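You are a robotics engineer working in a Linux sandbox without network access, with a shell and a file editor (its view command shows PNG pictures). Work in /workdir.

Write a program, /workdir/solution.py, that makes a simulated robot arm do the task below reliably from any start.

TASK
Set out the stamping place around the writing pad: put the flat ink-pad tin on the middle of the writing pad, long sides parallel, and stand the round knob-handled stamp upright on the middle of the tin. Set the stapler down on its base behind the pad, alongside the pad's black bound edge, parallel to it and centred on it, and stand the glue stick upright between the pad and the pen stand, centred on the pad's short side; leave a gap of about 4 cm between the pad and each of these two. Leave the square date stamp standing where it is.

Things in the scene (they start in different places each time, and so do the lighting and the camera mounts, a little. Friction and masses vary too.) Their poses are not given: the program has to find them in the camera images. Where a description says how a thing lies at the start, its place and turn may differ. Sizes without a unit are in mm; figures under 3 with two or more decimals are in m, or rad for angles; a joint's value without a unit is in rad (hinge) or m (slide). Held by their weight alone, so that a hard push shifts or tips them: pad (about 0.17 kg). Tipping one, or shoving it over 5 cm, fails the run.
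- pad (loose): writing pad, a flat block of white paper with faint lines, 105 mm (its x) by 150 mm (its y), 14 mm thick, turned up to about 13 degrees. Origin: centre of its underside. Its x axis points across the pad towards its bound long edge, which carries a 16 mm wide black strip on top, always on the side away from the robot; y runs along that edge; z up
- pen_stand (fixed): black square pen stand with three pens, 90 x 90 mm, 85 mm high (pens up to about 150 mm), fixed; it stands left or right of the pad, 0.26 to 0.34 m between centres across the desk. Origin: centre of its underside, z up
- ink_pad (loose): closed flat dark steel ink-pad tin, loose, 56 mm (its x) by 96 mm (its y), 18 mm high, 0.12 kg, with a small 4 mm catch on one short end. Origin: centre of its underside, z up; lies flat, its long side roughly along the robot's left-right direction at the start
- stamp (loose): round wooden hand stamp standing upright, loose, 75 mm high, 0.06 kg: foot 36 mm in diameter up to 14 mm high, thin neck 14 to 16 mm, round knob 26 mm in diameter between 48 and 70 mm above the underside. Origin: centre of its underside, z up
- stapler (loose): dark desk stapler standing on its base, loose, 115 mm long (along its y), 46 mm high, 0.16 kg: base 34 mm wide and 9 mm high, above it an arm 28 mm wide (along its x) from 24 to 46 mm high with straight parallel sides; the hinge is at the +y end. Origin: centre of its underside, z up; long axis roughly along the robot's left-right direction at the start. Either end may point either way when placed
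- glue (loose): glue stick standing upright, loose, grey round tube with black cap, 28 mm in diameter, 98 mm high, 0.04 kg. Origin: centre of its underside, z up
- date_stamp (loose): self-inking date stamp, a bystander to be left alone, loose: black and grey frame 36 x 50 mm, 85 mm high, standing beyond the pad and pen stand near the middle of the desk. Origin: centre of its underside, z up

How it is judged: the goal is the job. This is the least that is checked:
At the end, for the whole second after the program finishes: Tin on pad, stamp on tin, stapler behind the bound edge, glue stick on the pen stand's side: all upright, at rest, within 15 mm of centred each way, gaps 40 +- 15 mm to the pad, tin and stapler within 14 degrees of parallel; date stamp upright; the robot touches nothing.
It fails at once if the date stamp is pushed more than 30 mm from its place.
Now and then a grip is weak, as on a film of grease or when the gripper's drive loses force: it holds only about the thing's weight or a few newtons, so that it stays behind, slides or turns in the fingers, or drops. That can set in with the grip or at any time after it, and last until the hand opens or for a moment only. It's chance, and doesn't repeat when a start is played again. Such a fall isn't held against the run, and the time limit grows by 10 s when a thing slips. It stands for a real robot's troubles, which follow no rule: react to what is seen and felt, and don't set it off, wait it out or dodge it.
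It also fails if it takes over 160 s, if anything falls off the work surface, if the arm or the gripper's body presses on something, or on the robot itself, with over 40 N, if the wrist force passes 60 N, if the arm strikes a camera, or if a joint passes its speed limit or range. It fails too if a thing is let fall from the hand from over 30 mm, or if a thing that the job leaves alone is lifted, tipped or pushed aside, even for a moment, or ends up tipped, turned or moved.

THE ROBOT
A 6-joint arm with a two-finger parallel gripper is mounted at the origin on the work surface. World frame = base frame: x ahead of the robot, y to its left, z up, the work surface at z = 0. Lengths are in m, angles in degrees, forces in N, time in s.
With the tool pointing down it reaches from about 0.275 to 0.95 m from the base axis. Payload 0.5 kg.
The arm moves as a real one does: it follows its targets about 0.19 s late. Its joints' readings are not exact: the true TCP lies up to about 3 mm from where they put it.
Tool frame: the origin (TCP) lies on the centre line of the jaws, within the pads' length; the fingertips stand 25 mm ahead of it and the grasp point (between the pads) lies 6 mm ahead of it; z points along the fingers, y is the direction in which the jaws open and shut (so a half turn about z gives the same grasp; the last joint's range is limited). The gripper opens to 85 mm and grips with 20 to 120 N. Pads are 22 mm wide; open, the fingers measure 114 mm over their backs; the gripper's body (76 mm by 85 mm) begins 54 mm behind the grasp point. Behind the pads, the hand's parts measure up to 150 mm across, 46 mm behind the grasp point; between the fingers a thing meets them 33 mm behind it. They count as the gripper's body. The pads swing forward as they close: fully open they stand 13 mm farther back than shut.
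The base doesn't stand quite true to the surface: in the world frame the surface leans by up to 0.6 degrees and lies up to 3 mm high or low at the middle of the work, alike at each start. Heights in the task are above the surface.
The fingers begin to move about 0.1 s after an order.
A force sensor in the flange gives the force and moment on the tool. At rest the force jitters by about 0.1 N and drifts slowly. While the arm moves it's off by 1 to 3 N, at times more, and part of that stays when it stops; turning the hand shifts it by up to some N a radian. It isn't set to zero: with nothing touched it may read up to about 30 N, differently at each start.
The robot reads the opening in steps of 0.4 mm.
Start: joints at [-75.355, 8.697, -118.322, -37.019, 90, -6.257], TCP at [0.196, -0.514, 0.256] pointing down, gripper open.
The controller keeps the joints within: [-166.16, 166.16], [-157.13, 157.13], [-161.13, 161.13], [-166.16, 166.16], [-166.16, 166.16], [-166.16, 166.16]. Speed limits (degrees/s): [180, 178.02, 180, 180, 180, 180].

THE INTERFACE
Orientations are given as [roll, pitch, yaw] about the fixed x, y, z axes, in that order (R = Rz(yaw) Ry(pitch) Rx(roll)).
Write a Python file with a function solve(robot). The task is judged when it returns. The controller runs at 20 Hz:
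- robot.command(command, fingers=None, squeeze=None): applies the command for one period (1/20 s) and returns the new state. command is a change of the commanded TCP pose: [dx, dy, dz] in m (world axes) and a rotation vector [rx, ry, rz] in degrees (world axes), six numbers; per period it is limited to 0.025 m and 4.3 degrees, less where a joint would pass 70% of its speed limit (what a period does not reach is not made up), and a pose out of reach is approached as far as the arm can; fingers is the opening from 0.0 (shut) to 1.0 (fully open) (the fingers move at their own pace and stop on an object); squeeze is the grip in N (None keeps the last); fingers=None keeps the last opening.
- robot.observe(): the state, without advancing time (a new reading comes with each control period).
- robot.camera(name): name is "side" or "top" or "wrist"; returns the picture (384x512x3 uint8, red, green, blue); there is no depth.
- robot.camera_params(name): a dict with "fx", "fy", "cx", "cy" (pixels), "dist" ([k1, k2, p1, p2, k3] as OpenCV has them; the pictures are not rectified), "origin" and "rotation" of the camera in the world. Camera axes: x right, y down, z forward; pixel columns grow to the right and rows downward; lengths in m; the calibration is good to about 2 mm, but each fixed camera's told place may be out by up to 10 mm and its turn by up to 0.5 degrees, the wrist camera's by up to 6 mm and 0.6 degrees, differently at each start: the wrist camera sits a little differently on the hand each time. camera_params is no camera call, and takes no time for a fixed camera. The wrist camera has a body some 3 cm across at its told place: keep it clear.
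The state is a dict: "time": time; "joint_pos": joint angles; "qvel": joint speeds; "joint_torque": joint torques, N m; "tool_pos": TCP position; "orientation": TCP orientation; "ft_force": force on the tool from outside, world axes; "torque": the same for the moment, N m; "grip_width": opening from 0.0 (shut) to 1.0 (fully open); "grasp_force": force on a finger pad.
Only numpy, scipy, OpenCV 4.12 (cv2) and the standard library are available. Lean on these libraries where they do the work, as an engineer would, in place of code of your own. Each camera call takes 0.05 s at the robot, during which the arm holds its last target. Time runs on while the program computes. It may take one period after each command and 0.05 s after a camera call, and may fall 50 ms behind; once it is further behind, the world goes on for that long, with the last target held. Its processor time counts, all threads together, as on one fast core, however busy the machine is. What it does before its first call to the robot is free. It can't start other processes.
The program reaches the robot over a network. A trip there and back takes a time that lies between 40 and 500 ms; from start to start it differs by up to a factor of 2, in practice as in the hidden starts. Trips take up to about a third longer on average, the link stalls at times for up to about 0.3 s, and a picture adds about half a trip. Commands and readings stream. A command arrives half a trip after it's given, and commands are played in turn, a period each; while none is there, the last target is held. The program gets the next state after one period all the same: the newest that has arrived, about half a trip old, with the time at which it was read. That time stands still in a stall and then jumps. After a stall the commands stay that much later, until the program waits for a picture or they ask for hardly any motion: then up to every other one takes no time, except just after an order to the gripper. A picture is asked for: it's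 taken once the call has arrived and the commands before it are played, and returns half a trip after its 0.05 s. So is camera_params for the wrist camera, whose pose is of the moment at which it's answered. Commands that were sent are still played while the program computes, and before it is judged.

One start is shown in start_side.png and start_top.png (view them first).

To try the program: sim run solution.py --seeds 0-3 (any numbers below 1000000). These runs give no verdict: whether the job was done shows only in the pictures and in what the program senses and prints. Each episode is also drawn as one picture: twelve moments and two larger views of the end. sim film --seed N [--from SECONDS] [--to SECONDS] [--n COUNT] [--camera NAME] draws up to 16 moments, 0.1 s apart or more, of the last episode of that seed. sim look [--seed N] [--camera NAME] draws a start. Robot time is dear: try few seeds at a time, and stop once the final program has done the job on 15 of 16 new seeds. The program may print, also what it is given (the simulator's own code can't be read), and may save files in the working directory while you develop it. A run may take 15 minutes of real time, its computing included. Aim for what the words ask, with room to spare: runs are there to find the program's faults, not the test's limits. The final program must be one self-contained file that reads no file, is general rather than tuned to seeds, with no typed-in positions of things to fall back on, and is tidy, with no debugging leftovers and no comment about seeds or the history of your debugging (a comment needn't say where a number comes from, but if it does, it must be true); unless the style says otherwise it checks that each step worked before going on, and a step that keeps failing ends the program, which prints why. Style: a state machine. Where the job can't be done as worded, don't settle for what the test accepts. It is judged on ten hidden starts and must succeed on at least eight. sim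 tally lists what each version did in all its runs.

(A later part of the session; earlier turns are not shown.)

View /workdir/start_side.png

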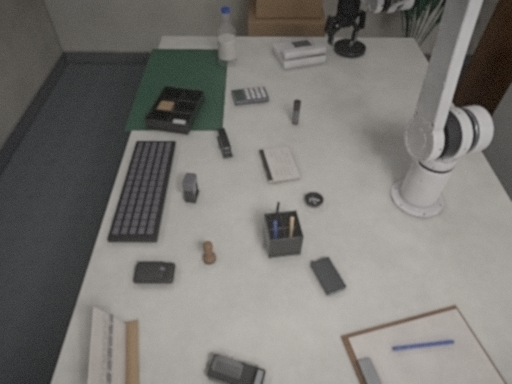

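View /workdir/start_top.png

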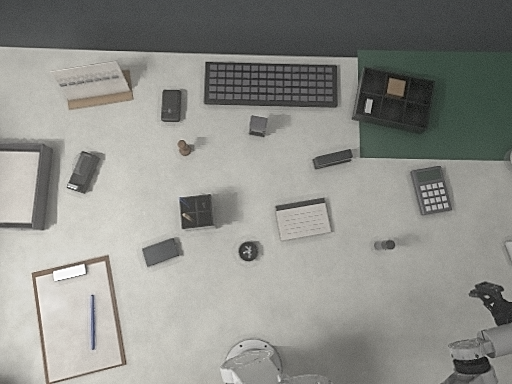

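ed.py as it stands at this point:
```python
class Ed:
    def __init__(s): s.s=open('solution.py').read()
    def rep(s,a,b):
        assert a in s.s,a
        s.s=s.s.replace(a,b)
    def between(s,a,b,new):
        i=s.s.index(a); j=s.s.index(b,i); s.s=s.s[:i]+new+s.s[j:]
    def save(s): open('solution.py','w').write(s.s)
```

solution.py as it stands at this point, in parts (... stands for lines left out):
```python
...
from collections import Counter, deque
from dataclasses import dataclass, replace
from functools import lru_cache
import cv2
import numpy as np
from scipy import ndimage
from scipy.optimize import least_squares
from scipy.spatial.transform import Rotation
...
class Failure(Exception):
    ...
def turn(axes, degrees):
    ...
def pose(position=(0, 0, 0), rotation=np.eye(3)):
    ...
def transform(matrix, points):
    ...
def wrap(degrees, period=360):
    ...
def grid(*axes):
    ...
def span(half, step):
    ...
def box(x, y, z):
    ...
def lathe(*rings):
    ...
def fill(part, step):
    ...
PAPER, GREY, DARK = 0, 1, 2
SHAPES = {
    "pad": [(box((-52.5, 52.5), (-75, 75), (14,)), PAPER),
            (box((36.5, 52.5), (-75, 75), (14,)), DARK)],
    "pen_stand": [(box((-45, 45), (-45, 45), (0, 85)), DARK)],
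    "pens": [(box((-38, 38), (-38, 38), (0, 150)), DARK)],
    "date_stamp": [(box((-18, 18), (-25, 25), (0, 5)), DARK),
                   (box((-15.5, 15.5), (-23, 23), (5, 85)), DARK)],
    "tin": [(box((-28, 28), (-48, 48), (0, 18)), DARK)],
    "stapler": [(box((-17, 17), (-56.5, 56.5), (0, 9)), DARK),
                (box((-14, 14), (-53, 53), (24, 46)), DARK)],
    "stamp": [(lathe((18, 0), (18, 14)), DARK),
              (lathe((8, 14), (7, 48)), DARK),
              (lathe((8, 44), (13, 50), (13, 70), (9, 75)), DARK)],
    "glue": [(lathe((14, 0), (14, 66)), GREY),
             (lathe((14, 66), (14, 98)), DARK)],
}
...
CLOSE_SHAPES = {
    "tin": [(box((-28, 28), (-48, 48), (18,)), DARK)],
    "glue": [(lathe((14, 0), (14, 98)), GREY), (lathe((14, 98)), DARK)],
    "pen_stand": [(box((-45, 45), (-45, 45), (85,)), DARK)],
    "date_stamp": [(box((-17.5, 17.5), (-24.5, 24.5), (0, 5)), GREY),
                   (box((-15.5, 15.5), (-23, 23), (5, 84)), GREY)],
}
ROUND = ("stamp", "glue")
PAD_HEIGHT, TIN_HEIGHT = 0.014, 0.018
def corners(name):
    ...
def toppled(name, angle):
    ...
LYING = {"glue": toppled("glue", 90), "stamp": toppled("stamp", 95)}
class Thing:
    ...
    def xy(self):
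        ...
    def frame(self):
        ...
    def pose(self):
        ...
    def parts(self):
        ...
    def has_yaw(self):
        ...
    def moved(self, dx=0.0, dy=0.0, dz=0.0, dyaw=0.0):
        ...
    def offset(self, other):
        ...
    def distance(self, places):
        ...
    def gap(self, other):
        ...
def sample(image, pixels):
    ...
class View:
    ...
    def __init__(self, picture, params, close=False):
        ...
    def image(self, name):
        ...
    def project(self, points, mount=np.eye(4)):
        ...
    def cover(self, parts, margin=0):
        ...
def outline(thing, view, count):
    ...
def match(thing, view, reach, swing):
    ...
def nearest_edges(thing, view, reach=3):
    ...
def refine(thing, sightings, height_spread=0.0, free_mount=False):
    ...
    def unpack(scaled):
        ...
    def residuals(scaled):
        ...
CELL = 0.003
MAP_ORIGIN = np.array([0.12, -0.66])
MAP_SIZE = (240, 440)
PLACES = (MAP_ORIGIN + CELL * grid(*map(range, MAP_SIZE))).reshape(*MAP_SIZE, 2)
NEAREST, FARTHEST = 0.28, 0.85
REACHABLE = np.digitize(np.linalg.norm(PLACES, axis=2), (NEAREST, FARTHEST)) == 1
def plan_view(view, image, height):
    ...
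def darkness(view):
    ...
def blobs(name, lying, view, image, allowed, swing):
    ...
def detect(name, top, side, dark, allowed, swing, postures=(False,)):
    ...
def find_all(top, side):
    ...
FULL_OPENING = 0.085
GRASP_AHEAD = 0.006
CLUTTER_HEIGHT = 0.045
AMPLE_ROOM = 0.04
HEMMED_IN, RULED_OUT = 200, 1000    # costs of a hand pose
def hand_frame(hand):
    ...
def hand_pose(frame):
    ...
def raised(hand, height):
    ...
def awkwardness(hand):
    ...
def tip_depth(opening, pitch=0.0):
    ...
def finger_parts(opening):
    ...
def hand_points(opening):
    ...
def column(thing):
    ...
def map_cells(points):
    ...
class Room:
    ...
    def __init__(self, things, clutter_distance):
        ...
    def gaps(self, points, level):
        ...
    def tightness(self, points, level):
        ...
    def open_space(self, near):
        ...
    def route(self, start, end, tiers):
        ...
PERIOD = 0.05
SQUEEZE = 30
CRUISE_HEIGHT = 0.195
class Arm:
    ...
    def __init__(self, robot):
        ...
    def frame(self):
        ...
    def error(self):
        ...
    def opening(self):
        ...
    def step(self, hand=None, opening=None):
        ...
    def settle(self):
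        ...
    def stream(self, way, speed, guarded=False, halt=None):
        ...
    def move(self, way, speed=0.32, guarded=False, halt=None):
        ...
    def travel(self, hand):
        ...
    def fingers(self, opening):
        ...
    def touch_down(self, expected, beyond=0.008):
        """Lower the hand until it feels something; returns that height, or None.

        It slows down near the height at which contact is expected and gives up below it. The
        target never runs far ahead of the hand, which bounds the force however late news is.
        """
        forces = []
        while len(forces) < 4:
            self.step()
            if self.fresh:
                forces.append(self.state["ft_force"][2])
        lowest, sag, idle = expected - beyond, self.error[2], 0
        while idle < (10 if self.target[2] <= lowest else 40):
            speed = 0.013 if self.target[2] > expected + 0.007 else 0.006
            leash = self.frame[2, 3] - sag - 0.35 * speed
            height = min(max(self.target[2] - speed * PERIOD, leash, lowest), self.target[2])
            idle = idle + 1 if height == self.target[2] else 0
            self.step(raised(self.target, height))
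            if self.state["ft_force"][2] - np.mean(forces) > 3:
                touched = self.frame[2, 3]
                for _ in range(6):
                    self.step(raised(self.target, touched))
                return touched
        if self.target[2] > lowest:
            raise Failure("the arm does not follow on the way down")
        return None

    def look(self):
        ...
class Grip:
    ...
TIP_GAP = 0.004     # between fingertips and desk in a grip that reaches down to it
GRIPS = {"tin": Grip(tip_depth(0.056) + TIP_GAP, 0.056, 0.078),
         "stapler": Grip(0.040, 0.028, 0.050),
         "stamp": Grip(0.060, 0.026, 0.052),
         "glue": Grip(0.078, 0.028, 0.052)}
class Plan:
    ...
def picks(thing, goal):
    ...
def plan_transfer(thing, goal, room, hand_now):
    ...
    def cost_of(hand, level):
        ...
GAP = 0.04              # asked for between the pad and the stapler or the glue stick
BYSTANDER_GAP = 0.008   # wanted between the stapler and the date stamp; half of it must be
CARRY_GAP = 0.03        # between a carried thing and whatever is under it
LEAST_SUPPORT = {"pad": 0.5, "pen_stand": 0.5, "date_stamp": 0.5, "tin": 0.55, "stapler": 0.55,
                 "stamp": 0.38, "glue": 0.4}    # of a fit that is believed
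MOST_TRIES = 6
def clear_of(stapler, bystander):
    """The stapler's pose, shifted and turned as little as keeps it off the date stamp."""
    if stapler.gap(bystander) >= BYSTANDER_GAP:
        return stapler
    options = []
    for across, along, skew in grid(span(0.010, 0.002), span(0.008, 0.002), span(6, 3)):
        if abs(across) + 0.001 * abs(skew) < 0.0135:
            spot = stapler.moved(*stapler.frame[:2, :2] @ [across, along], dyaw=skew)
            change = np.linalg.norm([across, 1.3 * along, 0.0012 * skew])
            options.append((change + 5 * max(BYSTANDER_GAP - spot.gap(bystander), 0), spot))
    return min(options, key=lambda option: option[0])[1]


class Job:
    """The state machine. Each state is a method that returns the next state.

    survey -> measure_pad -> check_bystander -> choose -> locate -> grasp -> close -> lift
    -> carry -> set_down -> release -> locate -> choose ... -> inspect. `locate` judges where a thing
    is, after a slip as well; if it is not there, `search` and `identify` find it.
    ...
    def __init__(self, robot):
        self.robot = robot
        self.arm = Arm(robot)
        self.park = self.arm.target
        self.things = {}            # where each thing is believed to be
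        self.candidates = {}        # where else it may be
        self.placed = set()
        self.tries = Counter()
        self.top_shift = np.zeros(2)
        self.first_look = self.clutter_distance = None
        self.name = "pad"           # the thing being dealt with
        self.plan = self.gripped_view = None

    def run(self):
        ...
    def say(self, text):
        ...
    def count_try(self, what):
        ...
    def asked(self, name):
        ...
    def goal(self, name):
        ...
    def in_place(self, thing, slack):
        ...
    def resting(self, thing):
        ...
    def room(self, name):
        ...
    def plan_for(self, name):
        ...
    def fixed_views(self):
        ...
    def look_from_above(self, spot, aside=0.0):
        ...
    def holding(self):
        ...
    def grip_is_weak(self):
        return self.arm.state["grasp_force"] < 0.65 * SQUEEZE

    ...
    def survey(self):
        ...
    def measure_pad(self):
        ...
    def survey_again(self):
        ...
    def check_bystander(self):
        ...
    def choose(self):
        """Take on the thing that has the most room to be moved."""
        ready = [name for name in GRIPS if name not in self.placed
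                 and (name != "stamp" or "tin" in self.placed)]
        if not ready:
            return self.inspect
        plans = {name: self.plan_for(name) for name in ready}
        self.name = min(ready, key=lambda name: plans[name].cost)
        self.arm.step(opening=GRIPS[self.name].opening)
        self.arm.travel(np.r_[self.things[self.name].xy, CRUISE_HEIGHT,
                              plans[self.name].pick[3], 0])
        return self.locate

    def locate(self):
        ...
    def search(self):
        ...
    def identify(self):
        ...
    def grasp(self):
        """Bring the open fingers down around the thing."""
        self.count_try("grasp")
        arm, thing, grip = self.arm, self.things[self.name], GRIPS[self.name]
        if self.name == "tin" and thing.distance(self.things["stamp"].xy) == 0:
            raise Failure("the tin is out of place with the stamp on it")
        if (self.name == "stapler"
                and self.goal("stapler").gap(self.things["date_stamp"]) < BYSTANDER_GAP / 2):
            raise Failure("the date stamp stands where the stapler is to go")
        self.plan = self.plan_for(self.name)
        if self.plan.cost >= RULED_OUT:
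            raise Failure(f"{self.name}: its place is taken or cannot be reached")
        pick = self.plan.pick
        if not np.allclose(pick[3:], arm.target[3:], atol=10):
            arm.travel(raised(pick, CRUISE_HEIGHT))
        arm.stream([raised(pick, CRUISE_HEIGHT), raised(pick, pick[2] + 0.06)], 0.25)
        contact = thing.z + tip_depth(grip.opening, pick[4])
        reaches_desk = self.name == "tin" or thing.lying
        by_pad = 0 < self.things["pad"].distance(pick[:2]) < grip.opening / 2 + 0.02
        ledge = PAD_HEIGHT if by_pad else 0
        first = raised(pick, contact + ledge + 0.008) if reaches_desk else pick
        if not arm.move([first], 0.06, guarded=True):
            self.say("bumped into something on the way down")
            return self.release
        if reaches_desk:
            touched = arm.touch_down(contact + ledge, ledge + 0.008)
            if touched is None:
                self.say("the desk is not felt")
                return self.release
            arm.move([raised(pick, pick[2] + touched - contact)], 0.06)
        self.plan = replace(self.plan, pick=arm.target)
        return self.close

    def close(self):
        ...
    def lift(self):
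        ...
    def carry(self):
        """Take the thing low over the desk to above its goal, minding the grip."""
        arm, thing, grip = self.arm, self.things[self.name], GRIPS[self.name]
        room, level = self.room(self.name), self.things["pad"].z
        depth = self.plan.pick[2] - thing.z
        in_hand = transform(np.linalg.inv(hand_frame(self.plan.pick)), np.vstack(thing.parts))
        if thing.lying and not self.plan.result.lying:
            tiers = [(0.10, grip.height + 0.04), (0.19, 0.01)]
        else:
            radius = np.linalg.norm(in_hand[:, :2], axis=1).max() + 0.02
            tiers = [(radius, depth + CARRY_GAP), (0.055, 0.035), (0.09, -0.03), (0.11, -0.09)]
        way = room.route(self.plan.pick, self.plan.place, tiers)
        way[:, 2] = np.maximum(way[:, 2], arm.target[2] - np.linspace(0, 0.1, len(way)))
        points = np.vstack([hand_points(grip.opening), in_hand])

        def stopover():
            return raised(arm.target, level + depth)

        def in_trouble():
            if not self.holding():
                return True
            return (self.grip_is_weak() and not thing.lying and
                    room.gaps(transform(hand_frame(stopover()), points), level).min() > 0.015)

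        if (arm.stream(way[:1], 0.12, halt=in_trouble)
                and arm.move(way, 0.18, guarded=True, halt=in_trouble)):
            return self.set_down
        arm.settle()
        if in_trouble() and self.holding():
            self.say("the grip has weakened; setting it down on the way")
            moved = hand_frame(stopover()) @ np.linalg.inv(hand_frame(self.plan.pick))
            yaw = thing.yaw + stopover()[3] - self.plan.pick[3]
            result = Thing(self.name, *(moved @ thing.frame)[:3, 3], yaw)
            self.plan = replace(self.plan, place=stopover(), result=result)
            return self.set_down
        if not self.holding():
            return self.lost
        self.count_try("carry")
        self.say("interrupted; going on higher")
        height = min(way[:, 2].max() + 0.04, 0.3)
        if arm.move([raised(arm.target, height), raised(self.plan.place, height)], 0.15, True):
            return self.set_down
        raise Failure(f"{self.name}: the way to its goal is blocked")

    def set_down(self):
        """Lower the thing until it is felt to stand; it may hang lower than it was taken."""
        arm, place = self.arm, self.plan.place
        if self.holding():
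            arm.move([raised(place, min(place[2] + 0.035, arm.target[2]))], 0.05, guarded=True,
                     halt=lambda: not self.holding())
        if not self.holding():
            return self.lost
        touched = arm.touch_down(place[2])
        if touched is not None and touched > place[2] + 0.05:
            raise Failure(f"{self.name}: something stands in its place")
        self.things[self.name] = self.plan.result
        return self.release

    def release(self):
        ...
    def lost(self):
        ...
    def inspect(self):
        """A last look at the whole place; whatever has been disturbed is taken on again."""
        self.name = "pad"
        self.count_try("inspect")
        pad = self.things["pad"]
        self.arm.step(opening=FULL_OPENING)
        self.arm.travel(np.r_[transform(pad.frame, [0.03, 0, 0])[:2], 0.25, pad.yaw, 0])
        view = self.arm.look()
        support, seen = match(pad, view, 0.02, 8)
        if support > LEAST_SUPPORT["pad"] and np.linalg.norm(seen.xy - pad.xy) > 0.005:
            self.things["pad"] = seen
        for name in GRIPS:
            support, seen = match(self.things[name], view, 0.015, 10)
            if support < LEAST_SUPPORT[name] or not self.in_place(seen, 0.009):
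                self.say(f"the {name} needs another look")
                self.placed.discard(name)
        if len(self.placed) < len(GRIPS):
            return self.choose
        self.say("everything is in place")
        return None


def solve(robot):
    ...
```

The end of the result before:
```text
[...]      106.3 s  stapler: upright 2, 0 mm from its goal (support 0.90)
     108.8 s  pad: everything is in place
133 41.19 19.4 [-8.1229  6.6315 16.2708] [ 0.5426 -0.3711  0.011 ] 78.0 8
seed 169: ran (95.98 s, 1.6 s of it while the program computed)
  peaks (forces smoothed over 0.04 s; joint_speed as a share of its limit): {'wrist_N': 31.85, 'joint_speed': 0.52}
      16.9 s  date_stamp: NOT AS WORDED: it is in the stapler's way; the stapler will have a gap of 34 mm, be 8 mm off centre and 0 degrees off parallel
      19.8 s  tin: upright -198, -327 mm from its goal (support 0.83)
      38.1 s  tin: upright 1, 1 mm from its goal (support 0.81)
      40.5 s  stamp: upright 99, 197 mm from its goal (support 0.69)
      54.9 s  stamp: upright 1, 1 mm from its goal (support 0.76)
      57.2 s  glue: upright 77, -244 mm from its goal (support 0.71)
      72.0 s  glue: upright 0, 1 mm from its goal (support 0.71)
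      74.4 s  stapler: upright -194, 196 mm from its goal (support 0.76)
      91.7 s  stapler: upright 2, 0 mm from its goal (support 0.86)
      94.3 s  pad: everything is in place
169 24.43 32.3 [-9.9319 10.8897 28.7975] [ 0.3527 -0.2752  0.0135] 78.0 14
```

```bash
cd /workdir; python3 - <<'E'
from ed import Ed
e=Ed()
e.rep("else 0.006\n","else 0.005\n"); e.rep("0.35 * speed","0.4 * speed")
e.rep("0.65 * SQUEEZE","0.8 * SQUEEZE")
e.between("        way = room.route(self.plan.pick","        points = np.vstack([hand_points(grip",'''        higher = 0.02 * self.tries[self.name, "carry"]
        way = room.route(arm.target, self.plan.place, [(r, d + higher) for r, d in tiers])
''')
e.between('''        self.say("interrupted; going on higher")''',"    def set_down(",'''        self.say("interrupted; going on higher")
        return self.carry

''')
e.rep('''        if not ready:
            return self.inspect
''','''        if not ready:
            return self.finish if self.inspected else self.inspect
''')
e.rep('''        self.placed = set()
''','''        self.placed = set()
        self.inspected = False      # whether all has been looked over since the last grasp
''')
e.rep('''        self.count_try("grasp")
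''','''        self.count_try("grasp")
        self.inspected = False
''')
e.between("        if len(self.placed) < len(GRIPS):","\n\ndef solve",'''        self.inspected = True
        return self.choose

    def finish(self):
        self.say("everything is in place")
''')
e.rep("choose ... -> inspect. `locate` judges where a thing\n    is, after a slip as well; if it is not there, `search` and `identify` find it.",
      "choose ... -> inspect -> finish.\n    `locate` judges where a thing is, after a slip as well; if it is not there, `search` and\n    `identify` find it.")
e.save()
E
awk 'length>100{print FILENAME": "FNR}' solution.py; sed -n '/^# The job/,$p' solution.py
```

```text
# The job
# ---------------------------------------------------------------------------------------------

GAP = 0.04              # asked for between the pad and the stapler or the glue stick
BYSTANDER_GAP = 0.008   # wanted between the stapler and the date stamp; half of it must be
CARRY_GAP = 0.03        # between a carried thing and whatever is under it
LEAST_SUPPORT = {"pad": 0.5, "pen_stand": 0.5, "date_stamp": 0.5, "tin": 0.55, "stapler": 0.55,
                 "stamp": 0.38, "glue": 0.4}    # of a fit that is believed
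MOST_TRIES = 6


@lru_cache
def clear_of(stapler, bystander):
    """The stapler's pose, shifted and turned as little as keeps it off the date stamp."""
    if stapler.gap(bystander) >= BYSTANDER_GAP:
        return stapler
    options = []
    for across, along, skew in grid(span(0.010, 0.002), span(0.008, 0.002), span(6, 3)):
        if abs(across) + 0.001 * abs(skew) < 0.0135:
            spot = stapler.moved(*stapler.frame[:2, :2] @ [across, along], dyaw=skew)
            change = np.linalg.norm([across, 1.3 * along, 0.0012 * skew])
            options.append((change + 5 * max(BYSTANDER_GAP - spot.gap(bystander), 0), spot))
    return min(options, key=lambda option: option[0])[1]


class Job:
    """The state machine. Each state is a method that returns the next state.

    survey -> measure_pad -> check_bystander -> choose -> locate -> grasp -> close -> lift
    -> carry -> set_down -> release -> locate -> choose ... -> inspect -> finish.
    `locate` judges where a thing is, after a slip as well; if it is not there, `search` and
    `identify` find it.
    """

    def __init__(self, robot):
        self.robot = robot
        self.arm = Arm(robot)
        self.park = self.arm.target
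        self.things = {}            # where each thing is believed to be
        self.candidates = {}        # where else it may be
        self.placed = set()
        self.inspected = False      # whether all has been looked over since the last grasp
        self.tries = Counter()
        self.top_shift = np.zeros(2)
        self.first_look = self.clutter_distance = None
        self.name = "pad"           # the thing being dealt with
        self.plan = self.gripped_view = None

    def run(self):
        state = self.survey
        while state:
            self.say(state.__name__)
            state = state()

    def say(self, text):
        print(f"{self.arm.state['time']:6.1f} s  {self.name}: {text}")

    def count_try(self, what):
        self.tries[self.name, what] += 1
        if self.tries[self.name, what] > MOST_TRIES:
            raise Failure(f"{self.name}: '{what}' did not succeed in {MOST_TRIES} tries")

    # What is known and wanted

    def asked(self, name):
        """Where the task wants a thing."""
        pad = self.things["pad"]
        if name == "stamp":
            return Thing(name, *self.things["tin"].xy, pad.z + PAD_HEIGHT + TIN_HEIGHT)
        side = np.sign(self.things["pen_stand"].y - pad.y)
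        offset = {"tin": (0, 0, PAD_HEIGHT), "stapler": (0.0525 + GAP + 0.017, 0, 0),
                  "glue": (0, side * (0.075 + GAP + 0.014), 0)}[name]
        return Thing(name, *transform(pad.frame, offset), pad.yaw)

    def goal(self, name):
        """Where the thing is to be put: as asked, unless the date stamp is in the way."""
        asked = self.asked(name)
        return clear_of(asked, self.things["date_stamp"]) if name == "stapler" else asked

    def in_place(self, thing, slack):
        goal, asked = self.goal(thing.name), self.asked(thing.name)
        return (not thing.lying and np.abs(goal.offset(thing)).max() < slack
                and np.abs(asked.offset(thing)).max() < 0.013
                and (not goal.has_yaw or abs(wrap(thing.yaw - goal.yaw, 180)) < 5))

    def resting(self, thing):
        """The thing at the height of what is under its middle: desk, pad or tin."""
        level = self.things["pad"].z
        for name, height in (("pad", PAD_HEIGHT), ("tin", TIN_HEIGHT)):
            if name != thing.name and self.things[name].distance(thing.xy) == 0:
                level += height
        return replace(thing, z=level)

    def room(self, name):
        others = [thing for thing in self.things.values() if thing.name != name]
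        pens = replace(self.things["pen_stand"], name="pens")
        return Room(others + [pens], self.clutter_distance)

    def plan_for(self, name):
        """The next transfer: to the goal, or first into the open if it lies hemmed in."""
        thing, room = self.things[name], self.room(name)
        plan = plan_transfer(thing, self.goal(name), room, self.arm.target)
        if thing.lying and plan.cost > HEMMED_IN / 2:
            x, y = room.open_space(thing.xy)
            across = np.degrees(np.arctan2(y, x)) + 90
            spot = Thing(name, x, y, self.things["pad"].z, across, lying=True)
            return plan_transfer(thing, spot, room, self.arm.target)
        return plan

    def fixed_views(self):
        top, side = (View(self.robot.camera(name), self.robot.camera_params(name))
                     for name in ("top", "side"))
        top.pose[:2, 3] += self.top_shift
        return top, side

    def look_from_above(self, spot, aside=0.0):
        """A wrist picture of a spot, taken `aside` m to the far side or (negative) near side."""
        arm = self.arm
        jaws = hand_frame(arm.target)[:2, 1]
        spot = spot + np.copysign(1, jaws @ spot) * aside * jaws
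        spot = spot * max((NEAREST + 0.01) / np.linalg.norm(spot), 1)
        hands = [np.r_[spot, CRUISE_HEIGHT, arm.target[3] + more, 0] for more in (0, 60, -60)]
        hand = min(hands, key=lambda hand: awkwardness(hand) >= RULED_OUT)
        if not np.allclose(hand, arm.target, atol=0.021):
            arm.travel(hand)
        return arm.look()

    def holding(self):
        return abs(self.arm.opening - GRIPS[self.name].width) < 0.006

    def grip_is_weak(self):
        return self.arm.state["grasp_force"] < 0.8 * SQUEEZE

    # States

    def survey(self):
        """Find everything roughly while the arm is still out of the way."""
        top, side = self.fixed_views()
        self.candidates, dark = find_all(top, side)
        self.things = {name: found[0] for name, found in self.candidates.items()}
        self.first_look = top, dict(self.things)
        clutter = ndimage.binary_opening(plan_view(top, dark, 0.02) > 0.9, iterations=2)
        self.clutter_distance = ndimage.distance_transform_edt(~clutter) * CELL
        return self.measure_pad

    def measure_pad(self):
        """See the pad from three sides and touch it; this calibrates the cameras too."""
        self.count_try("measure")
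        arm, rough = self.arm, self.things["pad"]
        pad, sightings = rough, []
        for yaw, height in ((-75, 0.24), (0, CRUISE_HEIGHT), (75, CRUISE_HEIGHT)):
            arm.travel(np.r_[pad.xy, height, yaw, 0])
            view = arm.look()
            support, pad = match(pad, view, 0.03, 6)
            if support < LEAST_SUPPORT["pad"]:
                return self.survey_again
            sightings.append((view, pad))
        pad, _, error = refine(pad, sightings, 0.004, free_mount=True)
        if error > 1:
            return self.survey_again
        contact = pad.z + PAD_HEIGHT + tip_depth(0)
        arm.step(opening=0)
        arm.move([np.r_[pad.xy, contact + 0.011, arm.target[3:]]])
        touched = arm.touch_down(contact, 0.012)
        arm.stream([raised(arm.target, CRUISE_HEIGHT)], 0.32)
        if touched is None:
            return self.survey_again
        pad, arm.mount, _ = refine(pad.moved(dz=touched - contact), sightings, free_mount=True)
        self.top_shift = shift = pad.xy - rough.xy
        self.clutter_distance = ndimage.shift(self.clutter_distance, shift / CELL, order=0,
                                              mode="nearest")
        self.candidates = {name: [thing.moved(*shift, pad.z) for thing in found]
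                           for name, found in self.candidates.items()}
        self.things = {name: found[0] for name, found in self.candidates.items()} | {"pad": pad}
        return self.check_bystander

    def survey_again(self):
        self.arm.step(opening=FULL_OPENING)
        self.arm.travel(self.park)
        return self.survey

    def check_bystander(self):
        """Measure the date stamp closely if the stapler is to stand near it."""
        self.name = "date_stamp"
        bystander, asked = self.things[self.name], self.asked("stapler")
        if asked.gap(bystander) > AMPLE_ROOM:
            return self.choose
        self.count_try("measure")
        self.arm.step(opening=FULL_OPENING)
        sightings = []
        for aside in (0.1, 0):
            self.arm.travel(np.r_[bystander.xy - [aside, 0], CRUISE_HEIGHT, self.arm.target[3:]])
            view = self.arm.look()
            support, bystander = match(bystander, view, 0.025, 30)
            if support < LEAST_SUPPORT[self.name]:
                return self.check_bystander
            sightings.append((view, bystander))
        self.things[self.name] = refine(bystander, sightings)[0]
        goal = self.goal("stapler")
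        if goal != asked:
            across, along, _ = 1000 * asked.offset(goal)
            self.say(f"NOT AS WORDED: it is in the stapler's way; the stapler will have a gap of "
                     f"{1000 * GAP + across:.0f} mm, be {abs(along):.0f} mm off centre and "
                     f"{abs(goal.yaw - asked.yaw):.0f} degrees off parallel")
        return self.choose

    def choose(self):
        """Take on the thing that has the most room to be moved."""
        ready = [name for name in GRIPS if name not in self.placed
                 and (name != "stamp" or "tin" in self.placed)]
        if not ready:
            return self.finish if self.inspected else self.inspect
        plans = {name: self.plan_for(name) for name in ready}
        self.name = min(ready, key=lambda name: plans[name].cost)
        self.arm.step(opening=GRIPS[self.name].opening)
        self.arm.travel(np.r_[self.things[self.name].xy, CRUISE_HEIGHT,
                              plans[self.name].pick[3], 0])
        return self.locate

    def locate(self):
        """Look at the thing from above and decide what it needs."""
        name, guess = self.name, self.resting(self.things[self.name])
        for aside in (0, 0.1, -0.1):    # steel glares from some angles
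            view = self.look_from_above(guess.xy, aside)
            support, seen = match(guess, view, 0.032 if aside else 0.024, 24)
            if support >= LEAST_SUPPORT[name]:
                break
        else:
            self.say(f"not seen here (support {support:.2f})")
            self.candidates[name] = self.candidates[name][1:3]
            if not self.candidates[name]:
                return self.search
            self.things[name] = self.candidates[name][0]
            return self.locate
        seen = refine(seen, [(view, seen)])[0]
        self.things[name], self.candidates[name] = seen, []
        if np.linalg.norm(seen.xy - guess.xy) > 0.02:
            self.count_try("centre the view")
            return self.locate
        off = 1000 * (seen.xy - self.goal(name).xy)
        self.say(f"{'lying' if seen.lying else 'upright'} {off[0]:.0f}, {off[1]:.0f} mm "
                 f"from its goal (support {support:.2f})")
        if self.in_place(seen, 0.006):
            self.placed.add(name)
            return self.choose
        stand = self.things["pen_stand"]
        if stand.distance(seen.xy) < 0.12:
            support, stand = match(stand, view, 0.02, 8)
            if support > LEAST_SUPPORT["pen_stand"]:
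                self.things["pen_stand"] = stand
        return self.grasp

    def search(self):
        """Clear the fixed cameras' view and look for a lost thing, standing or toppled."""
        self.count_try("search")
        name = self.name
        self.arm.travel(self.park)
        top, side = self.fixed_views()
        first_top, first_things = self.first_look
        dark = np.clip((first_top.light - top.light - 0.08) / 0.15, 0, 1)
        vacated = first_top.cover([p for n in GRIPS for p in first_things[n].parts], 2)
        dark[vacated] = darkness(top)[vacated]
        for other in self.things.values():
            if other.name in GRIPS and other.name != name and name != "stamp":
                dark[top.cover(other.parts, 2)] = 0
        postures = (False, True) if name in ROUND else (False,)
        self.candidates[name] = detect(name, top, side, dark, REACHABLE, 180, postures)
        if not self.candidates[name]:
            return self.search
        self.things[name] = self.candidates[name][0]
        return self.identify if name in ROUND else self.locate

    def identify(self):
        """Tell whether a round thing stands or lies: only the true pose fits two viewpoints."""
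        name, candidates = self.name, self.candidates[self.name]
        spot = candidates[0].xy
        near = [self.resting(t) for t in candidates if np.linalg.norm(t.xy - spot) < 0.08]
        self.candidates[name] = [t for t in candidates if np.linalg.norm(t.xy - spot) >= 0.08]
        self.arm.step(opening=FULL_OPENING)
        aside = self.look_from_above(spot, 0.1)
        above = self.look_from_above(spot)
        self.arm.step(opening=GRIPS[name].opening)
        fits = []
        for guess in near + [thing.moved(dyaw=180) for thing in near if thing.lying]:
            support, seen = match(guess, above, 0.024, 16)
            fits.append((min(support, match(seen, aside, 0.004, 3)[0]), seen))
        support, seen = max(fits, key=lambda fit: fit[0])
        if support < LEAST_SUPPORT[name]:
            self.say(f"not seen here (support {support:.2f})")
            return self.identify if self.candidates[name] else self.search
        self.things[name], self.candidates[name] = seen, []
        return self.locate

    def grasp(self):
        """Bring the open fingers down around the thing."""
        self.count_try("grasp")
        self.inspected = False
        arm, thing, grip = self.arm, self.things[self.name], GRIPS[self.name]
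        if self.name == "tin" and thing.distance(self.things["stamp"].xy) == 0:
            raise Failure("the tin is out of place with the stamp on it")
        if (self.name == "stapler"
                and self.goal("stapler").gap(self.things["date_stamp"]) < BYSTANDER_GAP / 2):
            raise Failure("the date stamp stands where the stapler is to go")
        self.plan = self.plan_for(self.name)
        if self.plan.cost >= RULED_OUT:
            raise Failure(f"{self.name}: its place is taken or cannot be reached")
        pick = self.plan.pick
        if not np.allclose(pick[3:], arm.target[3:], atol=10):
            arm.travel(raised(pick, CRUISE_HEIGHT))
        arm.stream([raised(pick, CRUISE_HEIGHT), raised(pick, pick[2] + 0.06)], 0.25)
        contact = thing.z + tip_depth(grip.opening, pick[4])
        reaches_desk = self.name == "tin" or thing.lying
        by_pad = 0 < self.things["pad"].distance(pick[:2]) < grip.opening / 2 + 0.02
        ledge = PAD_HEIGHT if by_pad else 0
        first = raised(pick, contact + ledge + 0.008) if reaches_desk else pick
        if not arm.move([first], 0.06, guarded=True):
            self.say("bumped into something on the way down")
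            return self.release
        if reaches_desk:
            touched = arm.touch_down(contact + ledge, ledge + 0.008)
            if touched is None:
                self.say("the desk is not felt")
                return self.release
            arm.move([raised(pick, pick[2] + touched - contact)], 0.06)
        self.plan = replace(self.plan, pick=arm.target)
        return self.close

    def close(self):
        """Close the fingers and feel that they hold the thing firmly."""
        self.count_try("close")
        arm = self.arm
        arm.fingers(0)
        self.gripped_view = arm.look()
        arm.step()
        if not self.holding():
            self.say(f"missed: the fingers closed to {1000 * arm.opening:.0f} mm")
            return self.lost
        if self.grip_is_weak():
            self.say(f"weak grip ({arm.state['grasp_force']:.0f} N); taking hold again")
            arm.fingers(GRIPS[self.name].opening)
            return self.close
        return self.lift

    def lift(self):
        """Raise the thing a little and see that it has come along."""
        arm, name, before = self.arm, self.name, self.gripped_view
        firm = arm.move([raised(arm.target, arm.target[2] + 0.025)], 0.08, halt=self.grip_is_weak)
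        if not self.holding():
            self.say("stayed behind")
            return self.release
        shown = (before.cover(self.things[name].parts) & (before.valid > 0)
                 & (before.image(name) < 0.65))
        shown = ndimage.binary_erosion(shown, iterations=2)
        gone = shown & (arm.look().image(name) - before.image(name) > 0.25)
        moved = gone.sum() / max(shown.sum(), 200)
        if moved > 0.1 or not firm or self.grip_is_weak():
            self.say(f"the grip does not hold ({moved:.0%} of it has moved in the picture, "
                     f"{arm.state['grasp_force']:.0f} N)")
            arm.touch_down(self.plan.pick[2], 0.001)
            return self.release
        return self.carry

    def carry(self):
        """Take the thing low over the desk to above its goal, minding the grip."""
        arm, thing, grip = self.arm, self.things[self.name], GRIPS[self.name]
        room, level = self.room(self.name), self.things["pad"].z
        depth = self.plan.pick[2] - thing.z
        in_hand = transform(np.linalg.inv(hand_frame(self.plan.pick)), np.vstack(thing.parts))
        if thing.lying and not self.plan.result.lying:
            tiers = [(0.10, grip.height + 0.04), (0.19, 0.01)]
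        else:
            radius = np.linalg.norm(in_hand[:, :2], axis=1).max() + 0.02
            tiers = [(radius, depth + CARRY_GAP), (0.055, 0.035), (0.09, -0.03), (0.11, -0.09)]
        higher = 0.02 * self.tries[self.name, "carry"]
        way = room.route(arm.target, self.plan.place, [(r, d + higher) for r, d in tiers])
        points = np.vstack([hand_points(grip.opening), in_hand])

        def stopover():
            return raised(arm.target, level + depth)

        def in_trouble():
            if not self.holding():
                return True
            return (self.grip_is_weak() and not thing.lying and
                    room.gaps(transform(hand_frame(stopover()), points), level).min() > 0.015)

        if (arm.stream(way[:1], 0.12, halt=in_trouble)
                and arm.move(way, 0.18, guarded=True, halt=in_trouble)):
            return self.set_down
        arm.settle()
        if in_trouble() and self.holding():
            self.say("the grip has weakened; setting it down on the way")
            moved = hand_frame(stopover()) @ np.linalg.inv(hand_frame(self.plan.pick))
            yaw = thing.yaw + stopover()[3] - self.plan.pick[3]
            result = Thing(self.name, *(moved @ thing.frame)[:3, 3], yaw)
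            self.plan = replace(self.plan, place=stopover(), result=result)
            return self.set_down
        if not self.holding():
            return self.lost
        self.count_try("carry")
        self.say("interrupted; going on higher")
        return self.carry

    def set_down(self):
        """Lower the thing until it is felt to stand; it may hang lower than it was taken."""
        arm, place = self.arm, self.plan.place
        if self.holding():
            arm.move([raised(place, min(place[2] + 0.035, arm.target[2]))], 0.05, guarded=True,
                     halt=lambda: not self.holding())
        if not self.holding():
            return self.lost
        touched = arm.touch_down(place[2])
        if touched is not None and touched > place[2] + 0.05:
            raise Failure(f"{self.name}: something stands in its place")
        self.things[self.name] = self.plan.result
        return self.release

    def release(self):
        """Open the fingers and rise clear."""
        self.arm.fingers(GRIPS[self.name].opening)
        self.arm.stream([raised(self.arm.target, self.arm.target[2] + 0.04)], 0.1)
        self.arm.move([raised(self.arm.target, max(self.arm.target[2], CRUISE_HEIGHT))], 0.25)
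        return self.locate

    def lost(self):
        """The fingers do not hold the thing, and it is not known where it is."""
        self.arm.fingers(GRIPS[self.name].opening)
        return self.search

    def inspect(self):
        """A last look at the whole place; whatever has been disturbed is taken on again."""
        self.name = "pad"
        self.count_try("inspect")
        pad = self.things["pad"]
        self.arm.step(opening=FULL_OPENING)
        self.arm.travel(np.r_[transform(pad.frame, [0.03, 0, 0])[:2], 0.25, pad.yaw, 0])
        view = self.arm.look()
        support, seen = match(pad, view, 0.02, 8)
        if support > LEAST_SUPPORT["pad"] and np.linalg.norm(seen.xy - pad.xy) > 0.005:
            self.things["pad"] = seen
        for name in GRIPS:
            support, seen = match(self.things[name], view, 0.015, 10)
            if support < LEAST_SUPPORT[name] or not self.in_place(seen, 0.009):
                self.say(f"the {name} needs another look")
                self.placed.discard(name)
        self.inspected = True
        return self.choose

    def finish(self):
        self.say("everything is in place")


def solve(robot):
    try:
        Job(robot).run()
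    except Failure as failure:
        print(f"Stopped: {failure}")
```

```bash
cd /workdir; python3 - <<'E'
from ed import Ed
e=Ed()
e.between("            support, bystander = match(bystander",'''        goal = self.goal("stapler")
        if goal !=''','''            support, seen = match(bystander, view, 0.025, 30)
            if support > LEAST_SUPPORT[self.name]:
                sightings.append((view, seen))
        if sightings:
            self.things[self.name] = refine(sightings[0][1], sightings)[0]
        elif asked.gap(bystander) < AMPLE_ROOM / 2:
            return self.check_bystander
''')
e.rep("# wanted between the stapler and the date stamp; half of it must be","# wanted between stapler and date stamp; with under half, the job stops")
e.rep('''    """The stapler's pose, shifted and turned as little as keeps it off the date stamp."""''',
'''    """The stapler's pose, shifted and turned as little as keeps it off the date stamp.

    It is shifted by at most 10 mm across and 8 mm along, and turned by at most 6 degrees;
    neither end moves more than about 13 mm across.
    """''')
e.save()
E
cat > fin.sh <<'E'
sim run solution.py --seeds $1 | tee -a final.log | grep -v -E ': (locate|grasp|close|lift|carry|set_down|release|choose|survey|measure_pad|check_bystander|inspect|finish)$|printed:' | grep -v -E 'upright -?[0-9]{2,3}, |upright -?[0-9]+, -?[0-9]{2,3} '
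E
sh fin.sh 1000-1007
```

```text
seed 1000: ran (93.94 s, 2.08 s of it while the program computed)
  peaks (forces smoothed over 0.04 s; joint_speed as a share of its limit): {'wrist_N': 20.2, 'joint_speed': 0.37}
      35.5 s  tin: upright 1, 0 mm from its goal (support 0.82)
      53.2 s  glue: upright 1, -1 mm from its goal (support 0.69)
      69.7 s  stamp: upright -0, -0 mm from its goal (support 0.91)
      89.9 s  stapler: upright 1, -1 mm from its goal (support 0.86)
      92.4 s  pad: everything is in place
seed 1001: ran (95.62 s, 2.64 s of it while the program computed)
  peaks (forces smoothed over 0.04 s; joint_speed as a share of its limit): {'wrist_N': 12.92, 'joint_speed': 0.37}
      17.4 s  date_stamp: NOT AS WORDED: it is in the stapler's way; the stapler will have a gap of 40 mm, be 8 mm off centre and 3 degrees off parallel
      37.0 s  tin: upright 1, -0 mm from its goal (support 0.89)
      55.0 s  stamp: upright 0, 1 mm from its goal (support 0.83)
      76.2 s  stapler: upright 1, 1 mm from its goal (support 0.88)
      92.7 s  glue: upright 0, -0 mm from its goal (support 0.80)
      94.1 s  pad: everything is in place
seed 1002: ran (94.04 s, 1.93 s of it while the program computed)
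  peaks (forces smoothed over 0.04 s; joint_speed as a share of its limit): {'wrist_N': 14.15, 'joint_speed': 0.37}
      30.1 s  glue: upright 2, -0 mm from its goal (support 0.78)
      49.4 s  tin: upright 1, -1 mm from its goal (support 0.89)
      68.7 s  stamp: upright 1, -1 mm from its goal (support 0.95)
      89.9 s  stapler: upright 2, 0 mm from its goal (support 0.89)
      92.5 s  pad: everything is in place
seed 1003: ran (93.87 s, 1.43 s of it while the program computed)
  peaks (forces smoothed over 0.04 s; joint_speed as a share of its limit): {'wrist_N': 17.02, 'joint_speed': 0.37}
      35.7 s  tin: upright 1, -1 mm from its goal (support 0.82)
      52.2 s  stamp: upright 0, -1 mm from its goal (support 0.87)
      71.9 s  glue: upright 2, -0 mm from its goal (support 0.64)
      89.9 s  stapler: upright 2, -0 mm from its goal (support 0.88)
      92.3 s  pad: everything is in place
seed 1004: ran (92.92 s, 2.01 s of it while the program computed)
  peaks (forces smoothed over 0.04 s; joint_speed as a share of its limit): {'wrist_N': 24.69, 'joint_speed': 0.38}
      32.4 s  glue: upright 1, -1 mm from its goal (support 0.73)
      55.5 s  tin: upright 1, 1 mm from its goal (support 0.82)
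      72.3 s  stamp: upright 1, -0 mm from its goal (support 0.90)
      89.0 s  stapler: upright 1, 0 mm from its goal (support 0.87)
      91.4 s  pad: everything is in place
seed 1005: ran (99.78 s, 2.09 s of it while the program computed)
  peaks (forces smoothed over 0.04 s; joint_speed as a share of its limit): {'wrist_N': 15.44, 'joint_speed': 0.38}
      34.4 s  tin: upright -0, -0 mm from its goal (support 0.90)
      50.9 s  stamp: upright 0, 0 mm from its goal (support 0.88)
      57.2 s  glue: the grip does not hold (0% of it has moved in the picture, 23 N)
      76.7 s  glue: upright 0, -0 mm from its goal (support 0.57)
      95.8 s  stapler: upright 1, 0 mm from its goal (support 0.92)
      98.2 s  pad: everything is in place
seed 1006: ran (97.07 s, 2.01 s of it while the program computed)
  peaks (forces smoothed over 0.04 s; joint_speed as a share of its limit): {'wrist_N': 13.65, 'joint_speed': 0.37}
      31.6 s  glue: upright 2, 0 mm from its goal (support 0.71)
      52.1 s  tin: upright 2, -1 mm from its goal (support 0.82)
      70.7 s  stamp: upright 0, -1 mm from its goal (support 0.84)
      93.0 s  stapler: upright 1, 1 mm from its goal (support 0.85)
      95.5 s  pad: everything is in place
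seed 1007: ran (97.32 s, 2.02 s of it while the program computed)
  peaks (forces smoothed over 0.04 s; joint_speed as a share of its limit): {'wrist_N': 21.18, 'joint_speed': 0.51}
      38.2 s  tin: upright 1, 0 mm from its goal (support 0.82)
      54.8 s  glue: upright 1, -0 mm from its goal (support 0.80)
      74.2 s  stamp: upright 0, 0 mm from its goal (support 0.87)
      93.3 s  stapler: upright 1, 0 mm from its goal (support 0.86)
      95.8 s  pad: everything is in place
seed 1000 drawn, picture: /workdir/pics/film_66_1000.png
seed 1001 drawn, picture: /workdir/pics/film_66_1001.png
seed 1002 drawn, picture: /workdir/pics/film_66_1002.png
seed 1003 drawn, picture: /workdir/pics/film_66_1003.png
seed 1004 drawn, picture: /workdir/pics/film_66_1004.png
seed 1005 drawn, picture: /workdir/pics/film_66_1005.png
seed 1006 drawn, picture: /workdir/pics/film_66_1006.png
seed 1007 drawn, picture: /workdir/pics/film_66_1007.png
8 run
```

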